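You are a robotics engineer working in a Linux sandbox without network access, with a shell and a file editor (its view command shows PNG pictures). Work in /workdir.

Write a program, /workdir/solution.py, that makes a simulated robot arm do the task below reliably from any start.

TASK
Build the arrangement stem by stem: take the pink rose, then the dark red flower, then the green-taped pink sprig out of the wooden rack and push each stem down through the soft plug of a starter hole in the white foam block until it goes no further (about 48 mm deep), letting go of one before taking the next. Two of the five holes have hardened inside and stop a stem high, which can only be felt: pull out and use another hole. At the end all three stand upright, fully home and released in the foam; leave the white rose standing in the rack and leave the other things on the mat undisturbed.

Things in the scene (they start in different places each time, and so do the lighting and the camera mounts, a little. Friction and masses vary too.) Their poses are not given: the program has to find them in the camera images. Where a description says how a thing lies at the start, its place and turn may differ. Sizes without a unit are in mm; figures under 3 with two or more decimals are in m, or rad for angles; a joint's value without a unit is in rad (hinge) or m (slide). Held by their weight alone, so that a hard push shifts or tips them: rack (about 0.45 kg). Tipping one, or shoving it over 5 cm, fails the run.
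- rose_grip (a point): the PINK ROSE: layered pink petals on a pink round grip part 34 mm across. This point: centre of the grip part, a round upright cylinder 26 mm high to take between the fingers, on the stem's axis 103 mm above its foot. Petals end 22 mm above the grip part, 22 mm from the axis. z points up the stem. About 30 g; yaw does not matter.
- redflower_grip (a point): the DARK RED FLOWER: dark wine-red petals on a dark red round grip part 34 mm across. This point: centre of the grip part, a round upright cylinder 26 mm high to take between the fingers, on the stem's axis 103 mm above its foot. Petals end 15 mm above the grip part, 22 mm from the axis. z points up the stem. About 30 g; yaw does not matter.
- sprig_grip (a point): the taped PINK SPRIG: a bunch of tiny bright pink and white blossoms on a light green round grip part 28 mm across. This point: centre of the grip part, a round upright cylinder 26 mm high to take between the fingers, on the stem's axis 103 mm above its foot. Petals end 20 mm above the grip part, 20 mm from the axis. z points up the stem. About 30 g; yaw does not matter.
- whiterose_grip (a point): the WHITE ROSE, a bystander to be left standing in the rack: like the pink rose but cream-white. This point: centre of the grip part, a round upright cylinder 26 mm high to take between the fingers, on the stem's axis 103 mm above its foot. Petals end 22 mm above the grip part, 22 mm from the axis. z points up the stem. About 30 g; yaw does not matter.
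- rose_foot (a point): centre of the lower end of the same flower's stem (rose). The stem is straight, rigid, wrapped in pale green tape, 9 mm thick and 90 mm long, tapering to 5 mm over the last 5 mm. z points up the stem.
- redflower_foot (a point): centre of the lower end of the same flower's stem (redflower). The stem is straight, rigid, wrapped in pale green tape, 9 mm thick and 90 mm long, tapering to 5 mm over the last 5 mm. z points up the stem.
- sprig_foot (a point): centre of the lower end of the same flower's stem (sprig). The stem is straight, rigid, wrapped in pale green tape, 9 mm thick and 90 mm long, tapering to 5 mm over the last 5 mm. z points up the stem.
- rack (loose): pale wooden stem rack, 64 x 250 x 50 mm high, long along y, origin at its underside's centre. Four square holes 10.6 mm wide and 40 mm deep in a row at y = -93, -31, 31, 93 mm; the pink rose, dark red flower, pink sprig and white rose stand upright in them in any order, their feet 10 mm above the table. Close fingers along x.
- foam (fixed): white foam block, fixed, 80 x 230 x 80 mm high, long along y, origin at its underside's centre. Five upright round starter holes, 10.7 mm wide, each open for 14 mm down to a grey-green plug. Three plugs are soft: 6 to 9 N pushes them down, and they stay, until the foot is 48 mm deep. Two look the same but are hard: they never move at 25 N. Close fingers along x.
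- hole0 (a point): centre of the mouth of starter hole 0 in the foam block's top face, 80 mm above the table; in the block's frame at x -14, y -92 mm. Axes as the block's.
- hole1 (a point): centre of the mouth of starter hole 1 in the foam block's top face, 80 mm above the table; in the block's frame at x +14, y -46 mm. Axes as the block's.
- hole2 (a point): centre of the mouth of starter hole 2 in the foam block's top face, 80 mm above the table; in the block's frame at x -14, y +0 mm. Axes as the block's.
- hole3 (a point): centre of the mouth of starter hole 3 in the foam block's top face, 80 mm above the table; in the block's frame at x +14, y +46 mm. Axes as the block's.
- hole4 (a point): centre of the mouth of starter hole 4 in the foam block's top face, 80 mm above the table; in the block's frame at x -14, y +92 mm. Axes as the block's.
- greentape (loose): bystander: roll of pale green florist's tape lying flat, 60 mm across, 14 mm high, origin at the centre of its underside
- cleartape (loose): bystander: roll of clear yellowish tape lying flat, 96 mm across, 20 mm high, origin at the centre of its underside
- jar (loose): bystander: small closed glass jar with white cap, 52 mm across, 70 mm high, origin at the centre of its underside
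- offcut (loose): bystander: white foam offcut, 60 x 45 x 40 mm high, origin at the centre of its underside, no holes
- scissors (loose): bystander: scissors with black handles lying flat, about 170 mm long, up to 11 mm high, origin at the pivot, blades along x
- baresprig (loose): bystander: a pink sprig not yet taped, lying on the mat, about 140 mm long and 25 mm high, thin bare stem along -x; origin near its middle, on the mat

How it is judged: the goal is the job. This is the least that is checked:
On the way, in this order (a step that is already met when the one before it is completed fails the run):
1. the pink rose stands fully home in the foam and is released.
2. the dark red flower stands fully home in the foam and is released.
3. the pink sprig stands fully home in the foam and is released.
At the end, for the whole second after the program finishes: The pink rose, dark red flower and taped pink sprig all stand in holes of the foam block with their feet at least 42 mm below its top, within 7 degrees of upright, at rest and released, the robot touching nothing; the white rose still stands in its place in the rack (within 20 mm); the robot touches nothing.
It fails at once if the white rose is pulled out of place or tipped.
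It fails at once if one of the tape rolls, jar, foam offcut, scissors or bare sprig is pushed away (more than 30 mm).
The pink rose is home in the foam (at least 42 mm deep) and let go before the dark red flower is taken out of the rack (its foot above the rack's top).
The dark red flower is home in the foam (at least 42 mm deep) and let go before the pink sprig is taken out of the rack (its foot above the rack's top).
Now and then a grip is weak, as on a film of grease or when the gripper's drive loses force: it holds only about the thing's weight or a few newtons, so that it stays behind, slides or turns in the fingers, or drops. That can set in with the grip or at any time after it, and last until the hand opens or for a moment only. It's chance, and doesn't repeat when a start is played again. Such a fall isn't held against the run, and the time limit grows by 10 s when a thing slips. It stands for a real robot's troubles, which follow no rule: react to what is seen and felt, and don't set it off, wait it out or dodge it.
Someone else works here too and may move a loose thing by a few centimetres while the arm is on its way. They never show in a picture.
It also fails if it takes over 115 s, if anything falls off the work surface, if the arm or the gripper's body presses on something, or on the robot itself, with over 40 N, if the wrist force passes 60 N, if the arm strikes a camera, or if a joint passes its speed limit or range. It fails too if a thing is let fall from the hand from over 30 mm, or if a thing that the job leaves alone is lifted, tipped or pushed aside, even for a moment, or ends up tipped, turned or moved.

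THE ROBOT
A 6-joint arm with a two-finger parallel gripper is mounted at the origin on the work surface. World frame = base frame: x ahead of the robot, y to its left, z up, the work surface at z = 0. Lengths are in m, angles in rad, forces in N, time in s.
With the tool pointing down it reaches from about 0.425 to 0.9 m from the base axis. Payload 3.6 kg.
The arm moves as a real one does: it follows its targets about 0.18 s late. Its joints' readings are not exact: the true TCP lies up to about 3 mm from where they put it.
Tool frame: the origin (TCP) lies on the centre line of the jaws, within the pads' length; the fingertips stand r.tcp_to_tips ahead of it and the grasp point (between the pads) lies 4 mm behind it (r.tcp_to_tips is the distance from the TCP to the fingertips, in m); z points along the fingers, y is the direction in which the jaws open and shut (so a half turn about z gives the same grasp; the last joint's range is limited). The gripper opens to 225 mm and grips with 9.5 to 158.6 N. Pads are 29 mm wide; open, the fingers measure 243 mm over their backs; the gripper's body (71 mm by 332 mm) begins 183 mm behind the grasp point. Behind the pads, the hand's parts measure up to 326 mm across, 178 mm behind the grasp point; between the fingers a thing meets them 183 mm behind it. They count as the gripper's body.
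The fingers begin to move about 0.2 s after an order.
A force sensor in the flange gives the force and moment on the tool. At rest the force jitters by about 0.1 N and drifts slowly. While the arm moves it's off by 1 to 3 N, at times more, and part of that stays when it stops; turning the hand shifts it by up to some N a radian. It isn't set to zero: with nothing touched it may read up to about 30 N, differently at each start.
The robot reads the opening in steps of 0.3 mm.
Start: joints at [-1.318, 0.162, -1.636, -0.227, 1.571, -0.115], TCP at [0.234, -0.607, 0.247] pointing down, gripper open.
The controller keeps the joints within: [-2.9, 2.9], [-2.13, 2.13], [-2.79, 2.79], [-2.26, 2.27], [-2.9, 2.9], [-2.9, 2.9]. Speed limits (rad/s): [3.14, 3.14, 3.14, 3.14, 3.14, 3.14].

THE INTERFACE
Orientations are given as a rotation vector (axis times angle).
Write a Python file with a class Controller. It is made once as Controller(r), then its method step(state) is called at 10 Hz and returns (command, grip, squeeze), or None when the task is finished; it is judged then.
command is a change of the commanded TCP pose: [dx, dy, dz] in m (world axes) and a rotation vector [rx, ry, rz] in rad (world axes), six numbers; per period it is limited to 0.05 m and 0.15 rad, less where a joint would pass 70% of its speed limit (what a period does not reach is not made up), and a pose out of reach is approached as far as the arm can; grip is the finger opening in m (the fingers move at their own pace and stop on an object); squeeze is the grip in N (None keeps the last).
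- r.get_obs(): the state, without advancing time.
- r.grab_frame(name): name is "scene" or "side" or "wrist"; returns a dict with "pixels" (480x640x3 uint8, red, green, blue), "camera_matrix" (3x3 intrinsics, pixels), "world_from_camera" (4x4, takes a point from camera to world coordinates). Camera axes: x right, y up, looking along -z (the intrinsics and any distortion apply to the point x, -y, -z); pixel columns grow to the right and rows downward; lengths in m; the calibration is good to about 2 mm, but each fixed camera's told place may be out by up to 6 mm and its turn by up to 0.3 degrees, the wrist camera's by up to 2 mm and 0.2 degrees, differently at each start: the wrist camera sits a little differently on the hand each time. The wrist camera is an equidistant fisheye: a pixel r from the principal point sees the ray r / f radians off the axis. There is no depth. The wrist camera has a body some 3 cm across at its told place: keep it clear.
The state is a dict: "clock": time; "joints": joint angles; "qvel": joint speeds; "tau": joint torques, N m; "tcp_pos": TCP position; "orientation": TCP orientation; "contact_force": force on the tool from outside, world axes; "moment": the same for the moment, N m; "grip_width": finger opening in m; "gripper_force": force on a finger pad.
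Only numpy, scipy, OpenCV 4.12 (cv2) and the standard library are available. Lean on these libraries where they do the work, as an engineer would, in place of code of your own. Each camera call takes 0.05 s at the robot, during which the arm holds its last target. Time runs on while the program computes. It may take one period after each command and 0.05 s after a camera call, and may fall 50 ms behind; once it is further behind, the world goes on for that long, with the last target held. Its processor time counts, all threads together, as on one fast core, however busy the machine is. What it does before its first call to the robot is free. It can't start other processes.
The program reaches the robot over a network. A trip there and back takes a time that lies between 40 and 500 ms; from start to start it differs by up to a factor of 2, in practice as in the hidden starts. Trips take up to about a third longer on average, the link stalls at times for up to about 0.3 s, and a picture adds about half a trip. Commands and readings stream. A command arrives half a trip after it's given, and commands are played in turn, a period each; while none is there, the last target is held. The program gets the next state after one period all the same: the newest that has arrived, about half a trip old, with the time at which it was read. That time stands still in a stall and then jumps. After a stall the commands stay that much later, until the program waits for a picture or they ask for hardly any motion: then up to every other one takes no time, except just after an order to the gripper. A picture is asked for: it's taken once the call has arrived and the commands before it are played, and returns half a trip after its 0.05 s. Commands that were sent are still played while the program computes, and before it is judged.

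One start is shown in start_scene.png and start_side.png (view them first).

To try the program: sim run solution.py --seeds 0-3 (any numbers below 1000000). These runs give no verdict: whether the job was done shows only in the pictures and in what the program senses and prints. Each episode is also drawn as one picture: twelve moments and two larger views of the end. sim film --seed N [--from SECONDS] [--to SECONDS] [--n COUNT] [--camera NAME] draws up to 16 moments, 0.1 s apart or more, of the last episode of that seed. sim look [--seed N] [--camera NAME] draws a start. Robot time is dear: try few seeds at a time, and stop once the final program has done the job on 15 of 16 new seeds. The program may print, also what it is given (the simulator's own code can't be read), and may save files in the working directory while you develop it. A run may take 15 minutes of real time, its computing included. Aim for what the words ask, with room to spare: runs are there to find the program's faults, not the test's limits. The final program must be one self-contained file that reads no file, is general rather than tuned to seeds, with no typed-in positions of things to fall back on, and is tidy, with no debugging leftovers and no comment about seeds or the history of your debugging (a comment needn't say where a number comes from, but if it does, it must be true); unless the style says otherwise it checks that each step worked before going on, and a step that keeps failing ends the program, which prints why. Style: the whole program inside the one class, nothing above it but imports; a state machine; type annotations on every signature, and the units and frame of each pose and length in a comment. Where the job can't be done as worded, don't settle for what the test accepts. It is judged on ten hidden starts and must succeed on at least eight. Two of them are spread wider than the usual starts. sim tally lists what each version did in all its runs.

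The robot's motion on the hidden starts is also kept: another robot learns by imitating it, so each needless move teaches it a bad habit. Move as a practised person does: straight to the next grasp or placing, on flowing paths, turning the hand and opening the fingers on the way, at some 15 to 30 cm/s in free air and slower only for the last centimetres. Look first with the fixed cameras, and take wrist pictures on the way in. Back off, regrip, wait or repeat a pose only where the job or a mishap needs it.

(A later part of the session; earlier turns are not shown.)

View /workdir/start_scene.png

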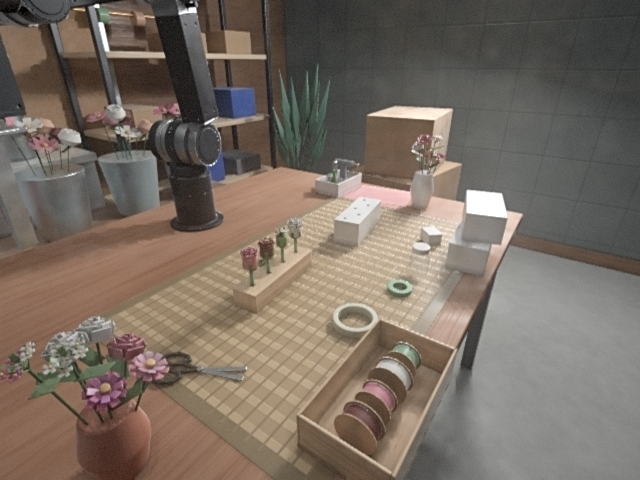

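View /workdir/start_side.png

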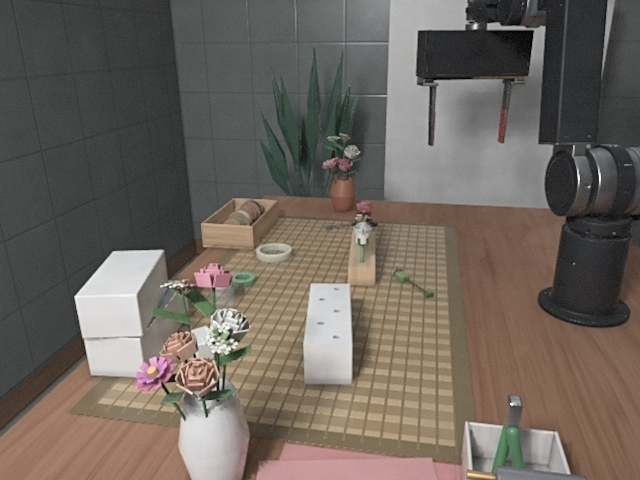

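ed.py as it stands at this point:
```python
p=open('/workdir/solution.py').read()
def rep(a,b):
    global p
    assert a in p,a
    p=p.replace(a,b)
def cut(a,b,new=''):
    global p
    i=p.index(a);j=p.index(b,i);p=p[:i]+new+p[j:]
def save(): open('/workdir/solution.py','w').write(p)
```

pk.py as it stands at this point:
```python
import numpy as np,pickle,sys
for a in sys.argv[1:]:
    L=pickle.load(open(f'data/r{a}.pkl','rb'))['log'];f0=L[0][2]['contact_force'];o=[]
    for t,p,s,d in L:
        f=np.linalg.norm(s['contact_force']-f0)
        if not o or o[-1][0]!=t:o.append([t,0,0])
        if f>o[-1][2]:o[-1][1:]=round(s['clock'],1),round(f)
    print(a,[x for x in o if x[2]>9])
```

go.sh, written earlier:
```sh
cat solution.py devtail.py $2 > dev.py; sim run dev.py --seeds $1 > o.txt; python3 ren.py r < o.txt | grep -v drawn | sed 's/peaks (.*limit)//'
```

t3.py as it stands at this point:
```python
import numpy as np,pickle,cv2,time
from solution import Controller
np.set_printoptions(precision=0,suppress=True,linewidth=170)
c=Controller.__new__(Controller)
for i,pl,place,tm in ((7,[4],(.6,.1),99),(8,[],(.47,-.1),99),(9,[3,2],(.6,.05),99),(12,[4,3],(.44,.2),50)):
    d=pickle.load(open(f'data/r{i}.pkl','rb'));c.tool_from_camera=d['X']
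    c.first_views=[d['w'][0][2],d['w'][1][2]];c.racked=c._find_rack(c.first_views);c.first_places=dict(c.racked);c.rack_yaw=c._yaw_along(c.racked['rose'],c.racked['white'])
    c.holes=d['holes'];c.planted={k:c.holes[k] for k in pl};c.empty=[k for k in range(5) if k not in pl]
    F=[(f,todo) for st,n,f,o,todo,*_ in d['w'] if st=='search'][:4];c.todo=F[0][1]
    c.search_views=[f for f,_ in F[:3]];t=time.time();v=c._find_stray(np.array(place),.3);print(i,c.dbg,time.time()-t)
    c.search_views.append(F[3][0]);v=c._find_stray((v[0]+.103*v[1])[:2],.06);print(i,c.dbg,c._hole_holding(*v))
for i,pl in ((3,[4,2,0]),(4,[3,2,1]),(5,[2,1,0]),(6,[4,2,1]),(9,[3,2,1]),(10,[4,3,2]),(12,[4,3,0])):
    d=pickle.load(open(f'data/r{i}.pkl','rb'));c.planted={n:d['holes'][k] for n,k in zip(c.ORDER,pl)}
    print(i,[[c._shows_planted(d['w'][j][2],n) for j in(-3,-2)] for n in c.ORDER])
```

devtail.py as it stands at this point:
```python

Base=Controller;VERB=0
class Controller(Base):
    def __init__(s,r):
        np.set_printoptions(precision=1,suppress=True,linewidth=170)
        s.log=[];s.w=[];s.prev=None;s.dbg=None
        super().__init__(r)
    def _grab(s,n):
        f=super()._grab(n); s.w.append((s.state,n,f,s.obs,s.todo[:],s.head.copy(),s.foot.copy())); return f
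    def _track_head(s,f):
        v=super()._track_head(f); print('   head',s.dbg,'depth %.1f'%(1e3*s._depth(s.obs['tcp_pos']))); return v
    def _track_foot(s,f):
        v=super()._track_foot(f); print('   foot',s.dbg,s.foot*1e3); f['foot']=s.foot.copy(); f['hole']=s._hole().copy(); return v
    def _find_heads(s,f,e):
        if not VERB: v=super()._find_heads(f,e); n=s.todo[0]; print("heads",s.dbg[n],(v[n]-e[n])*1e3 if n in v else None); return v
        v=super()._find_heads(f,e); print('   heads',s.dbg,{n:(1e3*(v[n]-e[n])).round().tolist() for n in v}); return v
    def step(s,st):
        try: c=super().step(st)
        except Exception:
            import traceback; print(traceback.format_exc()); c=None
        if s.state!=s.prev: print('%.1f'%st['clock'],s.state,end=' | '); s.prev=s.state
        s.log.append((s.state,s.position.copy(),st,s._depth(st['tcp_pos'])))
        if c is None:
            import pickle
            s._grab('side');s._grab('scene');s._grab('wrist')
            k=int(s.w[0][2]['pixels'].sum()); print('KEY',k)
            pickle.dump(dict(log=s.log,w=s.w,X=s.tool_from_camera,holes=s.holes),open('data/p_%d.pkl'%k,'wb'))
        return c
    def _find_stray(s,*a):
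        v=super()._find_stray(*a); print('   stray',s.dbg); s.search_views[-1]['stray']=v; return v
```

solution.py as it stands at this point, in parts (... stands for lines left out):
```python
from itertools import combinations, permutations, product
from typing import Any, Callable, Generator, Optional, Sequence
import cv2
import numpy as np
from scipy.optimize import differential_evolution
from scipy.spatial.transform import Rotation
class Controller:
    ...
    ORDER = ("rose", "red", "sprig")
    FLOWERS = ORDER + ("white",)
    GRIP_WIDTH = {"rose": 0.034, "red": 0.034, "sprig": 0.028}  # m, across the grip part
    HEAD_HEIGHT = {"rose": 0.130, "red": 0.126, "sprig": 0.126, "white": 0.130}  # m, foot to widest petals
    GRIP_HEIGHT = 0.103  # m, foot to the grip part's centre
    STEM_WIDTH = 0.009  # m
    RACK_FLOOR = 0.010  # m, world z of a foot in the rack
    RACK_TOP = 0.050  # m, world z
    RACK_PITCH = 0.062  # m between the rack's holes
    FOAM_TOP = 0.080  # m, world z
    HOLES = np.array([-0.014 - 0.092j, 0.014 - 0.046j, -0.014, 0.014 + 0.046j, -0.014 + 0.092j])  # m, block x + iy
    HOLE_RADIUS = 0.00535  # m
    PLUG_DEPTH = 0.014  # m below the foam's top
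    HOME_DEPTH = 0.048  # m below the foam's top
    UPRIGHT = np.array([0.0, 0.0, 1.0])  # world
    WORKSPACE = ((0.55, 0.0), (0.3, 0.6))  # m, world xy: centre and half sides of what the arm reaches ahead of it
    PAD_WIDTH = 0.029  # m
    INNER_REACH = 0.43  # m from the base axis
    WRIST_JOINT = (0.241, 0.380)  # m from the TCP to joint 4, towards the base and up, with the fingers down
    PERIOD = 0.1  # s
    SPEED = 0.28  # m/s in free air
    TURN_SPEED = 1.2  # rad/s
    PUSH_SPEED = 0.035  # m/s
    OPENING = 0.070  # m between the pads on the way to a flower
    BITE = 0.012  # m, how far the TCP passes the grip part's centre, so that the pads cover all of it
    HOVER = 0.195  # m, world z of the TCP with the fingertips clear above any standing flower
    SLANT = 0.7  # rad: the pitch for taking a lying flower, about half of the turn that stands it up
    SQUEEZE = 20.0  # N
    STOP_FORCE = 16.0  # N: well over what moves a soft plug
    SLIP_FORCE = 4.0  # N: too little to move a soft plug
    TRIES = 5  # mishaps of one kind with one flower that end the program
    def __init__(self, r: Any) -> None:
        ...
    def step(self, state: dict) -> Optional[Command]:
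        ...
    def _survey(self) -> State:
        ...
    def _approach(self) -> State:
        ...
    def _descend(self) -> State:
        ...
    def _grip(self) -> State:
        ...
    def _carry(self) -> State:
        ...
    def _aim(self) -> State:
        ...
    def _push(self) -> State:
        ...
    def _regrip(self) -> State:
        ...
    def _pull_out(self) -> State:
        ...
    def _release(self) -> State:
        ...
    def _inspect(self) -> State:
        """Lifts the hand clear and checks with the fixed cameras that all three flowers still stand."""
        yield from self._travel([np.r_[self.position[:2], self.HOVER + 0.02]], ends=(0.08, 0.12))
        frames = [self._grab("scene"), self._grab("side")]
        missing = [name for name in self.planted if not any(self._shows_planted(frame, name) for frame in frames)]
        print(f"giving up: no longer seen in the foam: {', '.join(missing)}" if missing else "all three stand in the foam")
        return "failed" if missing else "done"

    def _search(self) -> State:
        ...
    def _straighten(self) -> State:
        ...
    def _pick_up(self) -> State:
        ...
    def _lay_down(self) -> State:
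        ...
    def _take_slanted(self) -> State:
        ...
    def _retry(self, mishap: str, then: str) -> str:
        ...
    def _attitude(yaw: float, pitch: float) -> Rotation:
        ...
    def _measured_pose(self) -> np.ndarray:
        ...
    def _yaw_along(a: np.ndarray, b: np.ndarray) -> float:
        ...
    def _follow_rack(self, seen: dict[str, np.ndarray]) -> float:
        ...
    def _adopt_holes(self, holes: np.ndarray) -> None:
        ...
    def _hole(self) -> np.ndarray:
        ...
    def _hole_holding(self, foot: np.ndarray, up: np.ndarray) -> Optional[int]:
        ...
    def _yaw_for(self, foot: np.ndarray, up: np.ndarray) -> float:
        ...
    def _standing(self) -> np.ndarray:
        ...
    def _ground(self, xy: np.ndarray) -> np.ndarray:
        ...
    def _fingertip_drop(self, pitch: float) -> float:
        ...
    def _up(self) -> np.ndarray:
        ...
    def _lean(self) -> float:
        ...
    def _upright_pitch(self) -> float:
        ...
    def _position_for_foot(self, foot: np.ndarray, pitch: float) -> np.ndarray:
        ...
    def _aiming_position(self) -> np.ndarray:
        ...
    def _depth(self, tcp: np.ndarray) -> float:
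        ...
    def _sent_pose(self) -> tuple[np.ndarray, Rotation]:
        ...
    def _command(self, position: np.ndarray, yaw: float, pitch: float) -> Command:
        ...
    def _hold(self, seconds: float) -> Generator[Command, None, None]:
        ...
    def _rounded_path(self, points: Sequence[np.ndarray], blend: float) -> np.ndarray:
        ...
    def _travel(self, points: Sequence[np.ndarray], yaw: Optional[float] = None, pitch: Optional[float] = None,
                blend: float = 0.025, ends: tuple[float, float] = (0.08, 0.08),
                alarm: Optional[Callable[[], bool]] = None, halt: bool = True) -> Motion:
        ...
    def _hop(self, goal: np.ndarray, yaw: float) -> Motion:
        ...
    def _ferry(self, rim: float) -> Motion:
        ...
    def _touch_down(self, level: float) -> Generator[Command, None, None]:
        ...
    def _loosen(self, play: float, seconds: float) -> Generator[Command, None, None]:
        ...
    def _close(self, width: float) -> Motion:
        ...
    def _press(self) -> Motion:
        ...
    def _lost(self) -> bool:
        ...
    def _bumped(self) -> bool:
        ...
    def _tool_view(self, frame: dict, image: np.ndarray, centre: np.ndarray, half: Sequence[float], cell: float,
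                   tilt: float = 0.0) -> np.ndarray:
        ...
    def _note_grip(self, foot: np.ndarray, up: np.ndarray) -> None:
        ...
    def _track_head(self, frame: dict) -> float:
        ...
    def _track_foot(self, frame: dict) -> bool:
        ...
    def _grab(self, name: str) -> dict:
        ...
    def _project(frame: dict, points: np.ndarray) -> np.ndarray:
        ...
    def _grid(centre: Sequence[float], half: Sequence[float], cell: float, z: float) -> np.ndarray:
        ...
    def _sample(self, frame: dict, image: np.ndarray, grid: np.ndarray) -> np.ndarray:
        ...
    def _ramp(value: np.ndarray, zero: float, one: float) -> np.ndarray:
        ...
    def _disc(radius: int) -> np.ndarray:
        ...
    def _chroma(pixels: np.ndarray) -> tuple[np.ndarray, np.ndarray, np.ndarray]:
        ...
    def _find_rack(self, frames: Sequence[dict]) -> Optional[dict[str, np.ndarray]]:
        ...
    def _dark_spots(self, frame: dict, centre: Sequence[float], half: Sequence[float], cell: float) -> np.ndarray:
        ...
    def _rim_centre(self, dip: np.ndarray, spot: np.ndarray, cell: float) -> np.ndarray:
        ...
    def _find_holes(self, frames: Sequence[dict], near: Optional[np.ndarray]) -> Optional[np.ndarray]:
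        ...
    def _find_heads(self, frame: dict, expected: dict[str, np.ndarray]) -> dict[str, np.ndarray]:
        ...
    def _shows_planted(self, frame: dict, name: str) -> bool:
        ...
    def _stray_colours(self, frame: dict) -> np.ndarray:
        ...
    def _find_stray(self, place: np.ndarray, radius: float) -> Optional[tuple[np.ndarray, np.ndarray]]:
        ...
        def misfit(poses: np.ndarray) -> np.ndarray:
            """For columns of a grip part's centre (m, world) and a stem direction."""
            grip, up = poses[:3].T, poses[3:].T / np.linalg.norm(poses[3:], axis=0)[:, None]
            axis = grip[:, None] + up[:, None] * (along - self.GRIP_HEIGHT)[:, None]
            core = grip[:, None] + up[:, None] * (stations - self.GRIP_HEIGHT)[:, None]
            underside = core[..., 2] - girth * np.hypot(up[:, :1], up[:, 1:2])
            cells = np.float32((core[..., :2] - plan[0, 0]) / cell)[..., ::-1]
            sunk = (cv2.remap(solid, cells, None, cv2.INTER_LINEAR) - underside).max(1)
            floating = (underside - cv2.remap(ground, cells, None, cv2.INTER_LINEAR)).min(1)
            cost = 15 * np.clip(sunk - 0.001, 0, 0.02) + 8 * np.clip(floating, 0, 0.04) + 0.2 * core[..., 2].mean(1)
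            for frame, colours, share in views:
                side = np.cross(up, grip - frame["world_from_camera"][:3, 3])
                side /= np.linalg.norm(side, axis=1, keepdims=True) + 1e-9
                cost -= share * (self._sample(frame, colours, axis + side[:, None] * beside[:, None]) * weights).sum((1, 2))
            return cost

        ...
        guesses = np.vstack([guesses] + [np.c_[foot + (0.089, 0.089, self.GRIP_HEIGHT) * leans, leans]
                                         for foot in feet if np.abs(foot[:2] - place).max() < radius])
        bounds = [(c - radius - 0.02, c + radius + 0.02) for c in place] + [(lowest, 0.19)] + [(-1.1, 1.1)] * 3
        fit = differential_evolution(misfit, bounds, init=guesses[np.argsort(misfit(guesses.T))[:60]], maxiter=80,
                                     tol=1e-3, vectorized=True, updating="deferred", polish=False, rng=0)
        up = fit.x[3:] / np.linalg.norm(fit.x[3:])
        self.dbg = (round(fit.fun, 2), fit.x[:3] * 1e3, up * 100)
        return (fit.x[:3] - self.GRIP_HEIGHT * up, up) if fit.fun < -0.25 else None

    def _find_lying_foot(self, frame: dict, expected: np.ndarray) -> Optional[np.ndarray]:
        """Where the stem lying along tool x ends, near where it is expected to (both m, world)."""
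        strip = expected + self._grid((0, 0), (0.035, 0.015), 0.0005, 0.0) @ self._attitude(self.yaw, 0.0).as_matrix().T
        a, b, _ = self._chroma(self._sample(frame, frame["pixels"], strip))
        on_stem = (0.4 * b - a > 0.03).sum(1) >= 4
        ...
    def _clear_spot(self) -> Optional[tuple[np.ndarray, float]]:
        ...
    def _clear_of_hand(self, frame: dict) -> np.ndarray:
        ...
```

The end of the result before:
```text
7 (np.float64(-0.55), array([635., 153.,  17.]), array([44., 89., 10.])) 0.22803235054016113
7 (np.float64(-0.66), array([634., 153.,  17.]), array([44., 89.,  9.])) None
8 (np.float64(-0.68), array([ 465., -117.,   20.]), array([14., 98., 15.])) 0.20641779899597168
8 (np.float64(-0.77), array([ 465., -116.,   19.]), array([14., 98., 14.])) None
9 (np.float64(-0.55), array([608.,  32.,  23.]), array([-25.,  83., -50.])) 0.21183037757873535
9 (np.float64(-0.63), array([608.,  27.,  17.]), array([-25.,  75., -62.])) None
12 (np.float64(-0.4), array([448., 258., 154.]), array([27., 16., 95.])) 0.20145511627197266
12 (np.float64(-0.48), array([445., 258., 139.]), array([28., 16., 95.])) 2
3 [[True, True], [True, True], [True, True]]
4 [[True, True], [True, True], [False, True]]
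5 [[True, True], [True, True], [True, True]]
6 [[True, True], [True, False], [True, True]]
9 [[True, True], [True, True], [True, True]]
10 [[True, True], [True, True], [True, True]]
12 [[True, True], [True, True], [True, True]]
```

```bash
cd /workdir; cat > e4.py <<'E'
from ed import *
rep("            cost = 15 * np.clip(sunk - 0.001, 0, 0.02) + 8 * np.clip(floating, 0, 0.04) + 0.2 * core[..., 2].mean(1)\n",
"""            wedged = -floating * np.hypot(up[:, 0], up[:, 1]) - 0.005  # deep in a hole, a stem can't lean far
            cost = 15 * np.clip(np.maximum(sunk - 0.001, wedged), 0, 0.02) + 8 * np.clip(floating, 0, 0.04)
            cost += 0.2 * core[..., 2].mean(1)  # things come to rest low
""")
rep("fit.fun < -0.25","fit.fun < -0.3")
save()
E
python3 e4.py; cat >> t3.py <<'E'
T=[]
for i,pl in ((4,[3,2,1]),(6,[4,2,1]),(10,[4,3,2]),(12,[4,3,0])):
    d=pickle.load(open(f'data/r{i}.pkl','rb'));R=[]
    for j in (-3,-2):
        f=d['w'][j][2];u=c._project(f,np.r_[d['holes'][2],.11]).astype(int);im=cv2.resize(f['pixels'][u[1]-55:u[1]+55,u[0]-55:u[0]+55],None,fx=4,fy=4)
        for k in pl: cv2.circle(im,((c._project(f,np.r_[d['holes'][k],.16])-u+55.5)*4).astype(int).tolist(),2,(255,255,0),-1)
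        R.append(im)
    R.append(d['w'][-1][2]['pixels'][100:400,100:540]);T.append(np.vstack(R))
cv2.imwrite('m0.png',np.hstack(T)[...,::-1])
E
python3 t3.py | head -8
```

View /workdir/m0.png

```text
7 (np.float64(-0.55), array([635., 153.,  17.]), array([44., 89., 10.])) 0.29087209701538086
7 (np.float64(-0.66), array([634., 153.,  17.]), array([44., 89.,  9.])) None
8 (np.float64(-0.68), array([ 465., -117.,   20.]), array([14., 98., 15.])) 0.2366793155670166
8 (np.float64(-0.77), array([ 465., -116.,   19.]), array([14., 98., 14.])) None
9 (np.float64(-0.55), array([608.,  32.,  23.]), array([-25.,  83., -50.])) 0.22624731063842773
9 (np.float64(-0.63), array([608.,  27.,  17.]), array([-25.,  75., -62.])) None
12 (np.float64(-0.39), array([447., 257., 163.]), array([25., 16., 95.])) 0.2042396068572998
12 (np.float64(-0.46), array([448., 256., 163.]), array([28., 14., 95.])) 2
```

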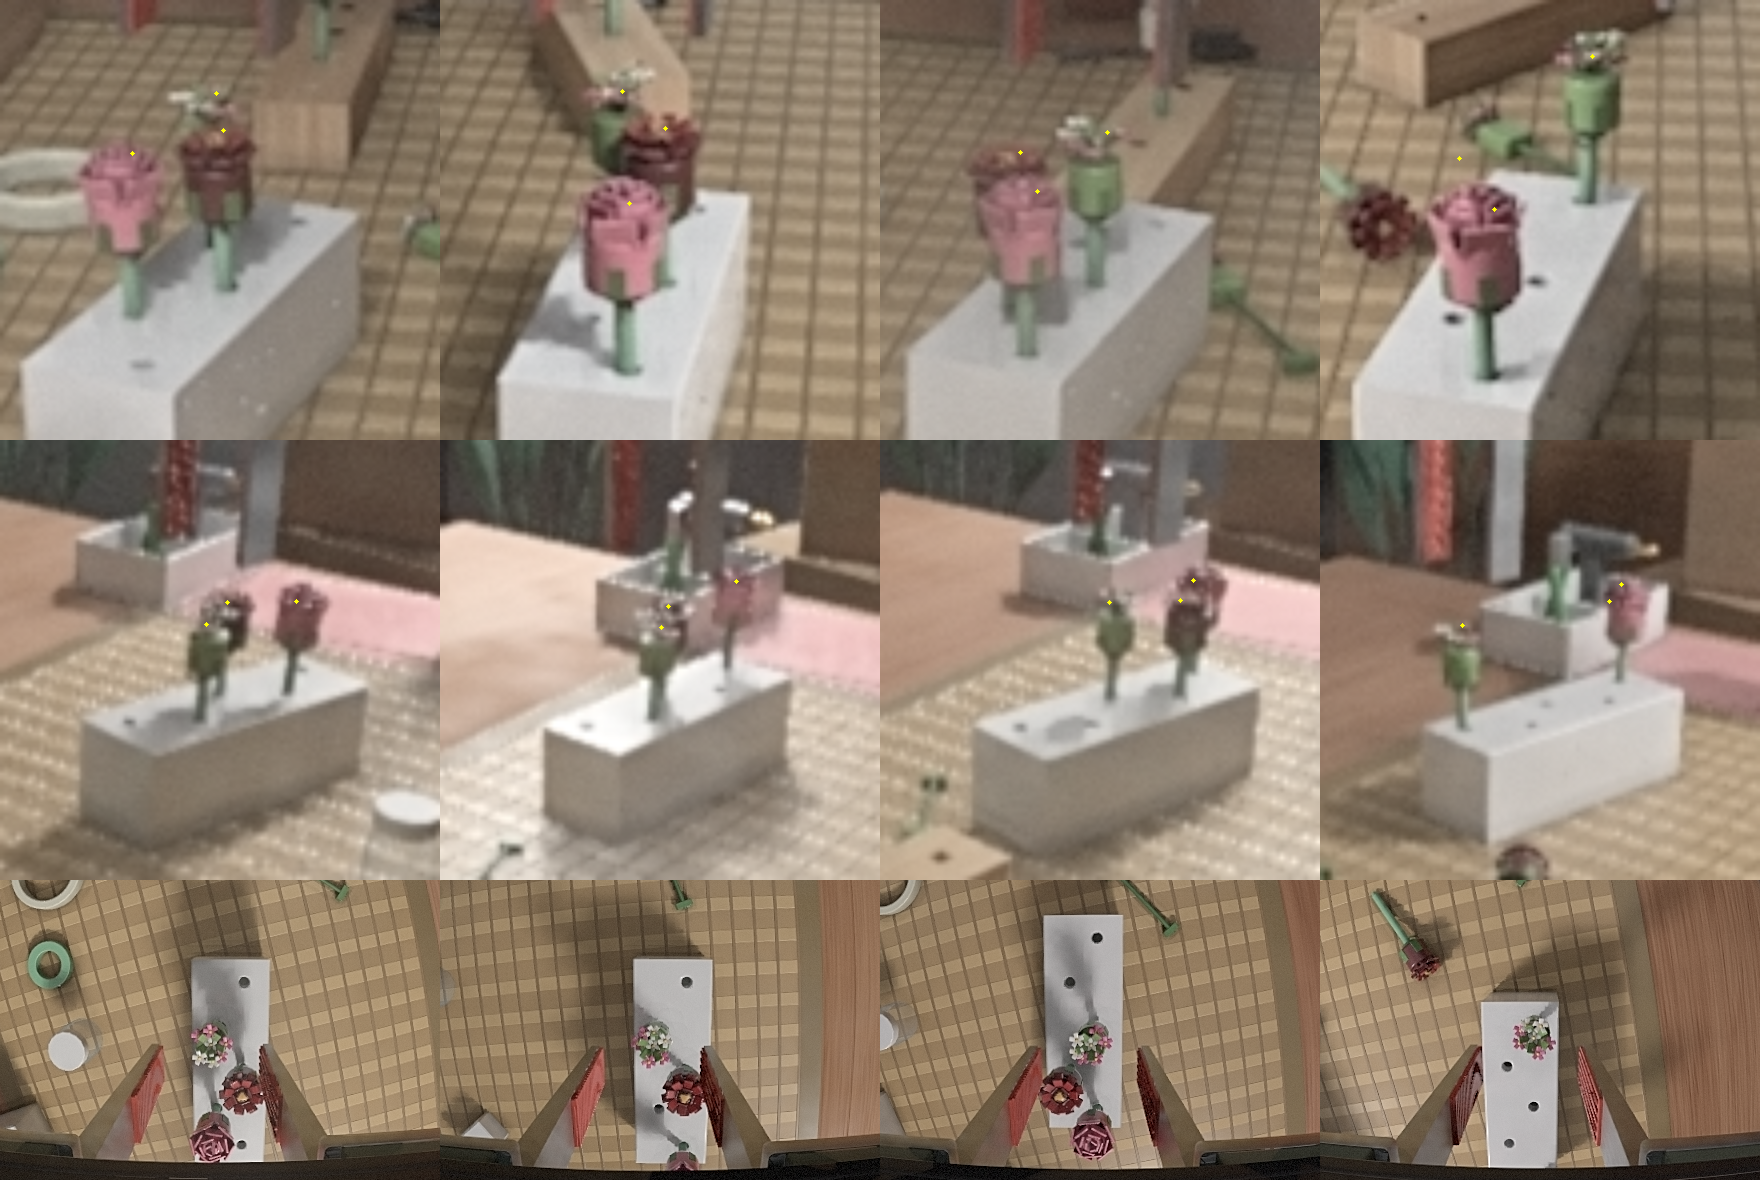

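```bash
cd /workdir; cat > e5.py <<'E'
from ed import *
rep("checks with the fixed cameras that all three flowers still stand.","checks that all three heads show above the foam and none of their holes is open.")
rep('''        missing = [name for name in self.planted if not any(self._shows_planted(frame, name) for frame in frames)]
''','''        open_holes = self._dark_spots(self._grab("wrist"), self.holes.mean(0), (0.12, 0.12), 0.0006)
        missing = [name for name, xy in self.planted.items()
                   if (np.linalg.norm(open_holes - xy, axis=1) < 0.005).any()
                   or not any(self._shows_planted(frame, name) for frame in frames)]
''')
save()
E
python3 e5.py; sed -i "s/s._grab('side');s._grab('scene');s._grab('wrist')/pass/" devtail.py
cat > inj_b.py <<'E'

Dev=Controller
class Controller(Dev):
    n=0;done=False;k=0
    def step(s,st):
        c=super().step(st)
        if c is None: return c
        if s.state=='pull_out' and not s.done and len(s.todo)<3: s.done=True; s.n=9; print('LEAVE')
        if s.n>0:
            s.n-=1; return c[0],s.width+.003,c[2]
        return c
    def _press(s):
        if s.k!=len(s.todo):
            s.k=len(s.todo)
            for c in super()._press():
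                if s._depth(s.position)>.0115: yield c; yield s._command(s.position-[0,0,.014-s._depth(s.position)],s.yaw,s.pitch); yield from s._hold(.5); return False
                yield c
        return (yield from super()._press())
E
bash go.sh 11-12 inj_b.py; python3 pk.py 11 12
```

```text
seed 11: ran (116.66 s, 4.08 s of it while the program computed)
  : {'wrist_N': 40.77, 'joint_speed': 0.49}
  printed:
    0.0 approach | heads 0.93 [-8.5 16.1]
    3.3 descend | 4.4 grip | 5.1 carry |    head (0.89, 0, 0) depth -43.6
       foot (0.96, 6.2) [-0.9  0.5 91.5]
    7.8 aim | 8.8 push |    head (0.93, 0, 0) depth 13.7
    trying again with rose: it slides in the fingers when pushed
    9.9 regrip |    head (0.9, 0, 0) depth 13.8
    10.9 push |    head (0.89, -2, -1) depth 48.7
    13.1 release | rose is home in hole 4
    13.9 approach | heads 0.79 [ 1.3 -0.8]
    15.5 descend | 16.6 grip | 17.3 carry |    head (0.88, 0, 0) depth -36.8
       foot (0.96, 8.9) [-1.8  0.7 91.5]
    19.4 aim | 20.3 push |    head (0.89, 0, 0) depth 13.8
    trying again with red: it slides in the fingers when pushed
    21.4 regrip |    head (0.88, 0, 0) depth 13.8
    22.4 push |    head (0.86, 0, -1) depth 15.1
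    trying again with red: the hole is hard
    23.4 pull_out | LEAVE
       head (0.35, 0, 0) depth -36.0
       foot (0.76, 4.1) [-21.8   0.   90.1]
    24.7 aim | trying again with red: it slips out of the fingers
    25.7 search |    stray (np.float64(-0.48), array([631.3, 156.9, 163.7]), array([-34.2, -19.8,  91.9]))
       stray (np.float64(-0.52), array([631. , 155.5, 163.6]), array([-34.8, -20.1,  91.6]))
    28.6 straighten | 31.4 push |    head (0.98, 0, 0) depth 14.7
    trying again with red: the hole is hard
    32.2 pull_out |    head (0.97, 0, 0) depth -35.7
       foot (0.76, 7.8) [-20.7  -3.5 100.6]
    33.5 aim | 34.5 push |    head (0.83, -6, -1) depth 11.4
    trying again with red: the stem misses the hole
    35.2 pull_out |    head (0.8, 0, -1) depth -38.5
       foot (0.72, 14.4) [-25.   -3.3  94.7]
    36.2 aim | 37.1 push |    head (0.81, 0, -1) depth 0.0
    trying again with red: the stem misses the hole
    38.5 pull_out |    head (0.77, -2, -1) depth -38.1
       foot (0.73, 17.3) [-29.9  -3.3  93.8]
    39.5 aim | 40.4 push |    head (0.81, 0, -1) depth 1.2
    trying again with red: the stem misses the hole
    41.8 pull_out |    head (0.82, -10, -2) depth -28.1
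       foot (0.74, 15.0) [-36.6  -3.6 101.3]
    42.9 aim | 43.7 push |    head (0.8, -2, -3) depth 11.5
    trying again with red: the hole is hard
    46.0 pull_out |    head (0.77, 0, -2) depth -36.6
       foot (0.73, 15.2) [-42.1  -3.8 102.5]
    47.3 aim | 48.1 push |    head (0.94, 0, -3) depth 15.6
    trying again with red: the hole is hard
    50.8 pull_out |    head (0.84, 0, -2) depth -35.5
       foot (0.68, 8.2) [-46.4  -3.7  99.5]
    52.0 aim | 52.9 push |    head (0.92, 0, -2) depth 28.2
    trying again with red: it slides in the fingers when pushed
    55.9 regrip | trying again with red: it slips out of the fingers
    57.0 search |    stray (np.float64(-0.51), array([642.6, -16.3,  17. ]), array([ 94.7, -29.2,  13.1]))
       stray (np.float64(-0.62), array([644.4, -16.5,  17.2]), array([ 95.1, -28. ,  13.3]))
    64.3 pick_up | 68.2 lay_down | 78.5 take_slanted | 82.0 carry |    head (0.74, 0, 0) depth -41.6
       foot (0.96, 10.4) [60.1 -0.3 82.1]
    85.2 aim | 86.1 push |    head (0.68, 0, -1) depth 6.1
    trying again with red: the stem misses the hole
    88.0 pull_out |    head (0.72, 0, -1) depth -36.6
       foot (0.96, 9.1) [60.4  1.3 74. ]
    89.1 aim | 90.1 push |    head (0.69, 2, 1) depth 46.5
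    93.8 release | red is home in hole 0
    94.5 approach | heads 0.76 [-0.6  0.6]
    95.8 descend | 96.9 grip | 97.6 carry |    head (0.86, 0, 0) depth -39.0
       foot (0.97, 7.8) [-1.9  0.7 91.4]
    100.4 aim | 101.4 push |    head (0.89, 0, 0) depth 13.7
    trying again with sprig: it slides in the fingers when pushed
    102.5 regrip |    head (0.86, 0, -1) depth 13.8
    103.5 push |    head (0.82, -2, -3) depth 15.1
    trying again with sprig: the hole is hard
    104.5 pull_out |    head (0.85, 0, -1) depth -35.8
       foot (0.97, 8.1) [-2.2  2.3 90.2]
    105.8 aim | 106.8 push |    head (0.83, -2, -3) depth 13.8
    trying again with sprig: the hole is hard
    107.9 pull_out |    head (0.82, 0, -1) depth -43.4
       foot (0.96, 5.3) [-3.2  2.2 90.4]
    109.5 aim | 110.4 push |    head (0.83, 0, -1) depth 48.2
    113.0 release | sprig is home in hole 1
    113.8 inspect | all three stand in the foam
    114.5 done | KEY 100469911
seed 12: ran (73.18 s, 2.66 s of it while the program computed)
  : {'wrist_N': 33.47, 'joint_speed': 0.42}
  printed:
    0.0 approach | heads 0.96 [-9.6  2. ]
    3.2 descend | 4.5 grip | 5.3 carry |    head (0.74, 0, 0) depth -40.8
       foot (0.97, 6.2) [-1.7 -0.7 91.3]
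    8.9 aim | 10.0 push |    head (0.72, 0, 1) depth 13.7
    trying again with rose: it slides in the fingers when pushed
    11.1 regrip |    head (0.71, 2, -3) depth 13.8
    12.4 push |    head (0.65, 4, -6) depth 57.9
    16.5 release | rose is home in hole 4
    17.4 approach | heads 0.85 [1.1 0.6]
    20.2 descend | 21.5 grip | 22.3 carry |    head (0.53, 2, 1) depth -39.3
       foot (0.97, 6.9) [-2.3 -0.5 91.5]
    25.7 aim | 26.8 push |    head (0.5, 0, 1) depth 13.8
    trying again with red: it slides in the fingers when pushed
    27.9 regrip |    head (0.54, 0, -3) depth 13.8
    29.2 push |    head (0.51, 2, -3) depth 49.2
    31.7 release | red is home in hole 3
    32.8 approach | heads 0.79 [ 3.3 -1. ]
    35.1 descend | 36.4 grip | 37.2 carry |    head (0.53, -2, -1) depth -38.4
       foot (0.95, 7.5) [-1.1  0.  91.4]
    40.1 aim | 41.2 push |    head (0.51, -2, -1) depth 13.8
    trying again with sprig: it slides in the fingers when pushed
    42.3 regrip |    head (0.51, 0, -3) depth 13.8
    43.6 push |    head (0.46, 0, -3) depth 15.5
    trying again with sprig: the hole is hard
    44.7 pull_out | LEAVE
       head (0.35, 0, 0) depth -36.6
       foot (-0.0, 0.0) [-1.1  0.  89.9]
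    46.2 aim | trying again with sprig: it slips out of the fingers
    47.2 search |    stray (np.float64(-0.41), array([447.8, 256.2, 162.9]), array([26.1, 14.5, 95.4]))
       stray (np.float64(-0.47), array([448.3, 255.8, 163.2]), array([27.4, 14.7, 95. ]))
    50.8 straighten | 53.8 push |    head (0.84, -6, -1) depth 20.6
    trying again with sprig: the hole is hard
    54.8 pull_out |    head (0.65, 2, -1) depth -38.2
       foot (0.97, 9.1) [  4.5   1.3 103. ]
    56.2 aim | 57.1 push |    head (0.68, 2, -2) depth 14.4
    trying again with sprig: the hole is hard
    58.4 pull_out |    head (0.59, 4, -1) depth -36.1
       foot (0.96, 8.9) [  4.5   1.  102.6]
    59.7 aim | 60.8 push |    head (0.72, 0, -1) depth 45.8
    trying again with sprig: the stem jams
    63.1 regrip |    head (0.35, 0, 0) depth 35.0
    64.5 push |    head (0.35, 0, 0) depth 49.3
    trying again with sprig: it slides in the fingers when pushed
    66.1 regrip |    head (0.35, 0, 0) depth 49.7
    68.1 push |    head (0.93, 2, 1) depth 56.6
    68.6 release | sprig is home in hole 0
    69.6 inspect | all three stand in the foam
    70.3 done | KEY 100210836
2 run
11 [['push', 13.0, 22], ['release', 13.6, 22], ['push', 23.3, 26], ['pull_out', 23.4, 27], ['straighten', 31.1, 20], ['push', 32.1, 33], ['pull_out', 32.2, 35], ['push', 35.1, 29], ['pull_out', 35.2, 38], ['push', 38.4, 19], ['pull_out', 39.0, 20], ['push', 41.7, 21], ['pull_out', 41.8, 22], ['push', 45.9, 22], ['pull_out', 46.0, 23], ['push', 50.7, 23], ['pull_out', 50.8, 24], ['push', 87.8, 20], ['pull_out', 88.0, 19], ['push', 93.7, 25], ['release', 93.8, 27], ['push', 104.4, 27], ['pull_out', 104.5, 26], ['push', 107.7, 23], ['pull_out', 107.9, 24], ['push', 112.9, 21], ['release', 113.6, 25]]
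12 [['push', 16.4, 25], ['release', 16.5, 29], ['push', 31.6, 27], ['release', 31.7, 29], ['push', 44.6, 26], ['pull_out', 44.7, 29], ['straighten', 53.6, 13], ['push', 54.7, 22], ['pull_out', 54.8, 26], ['push', 58.2, 22], ['pull_out', 58.4, 23], ['push', 63.0, 27], ['regrip', 63.1, 31], ['release', 68.6, 32]]
```

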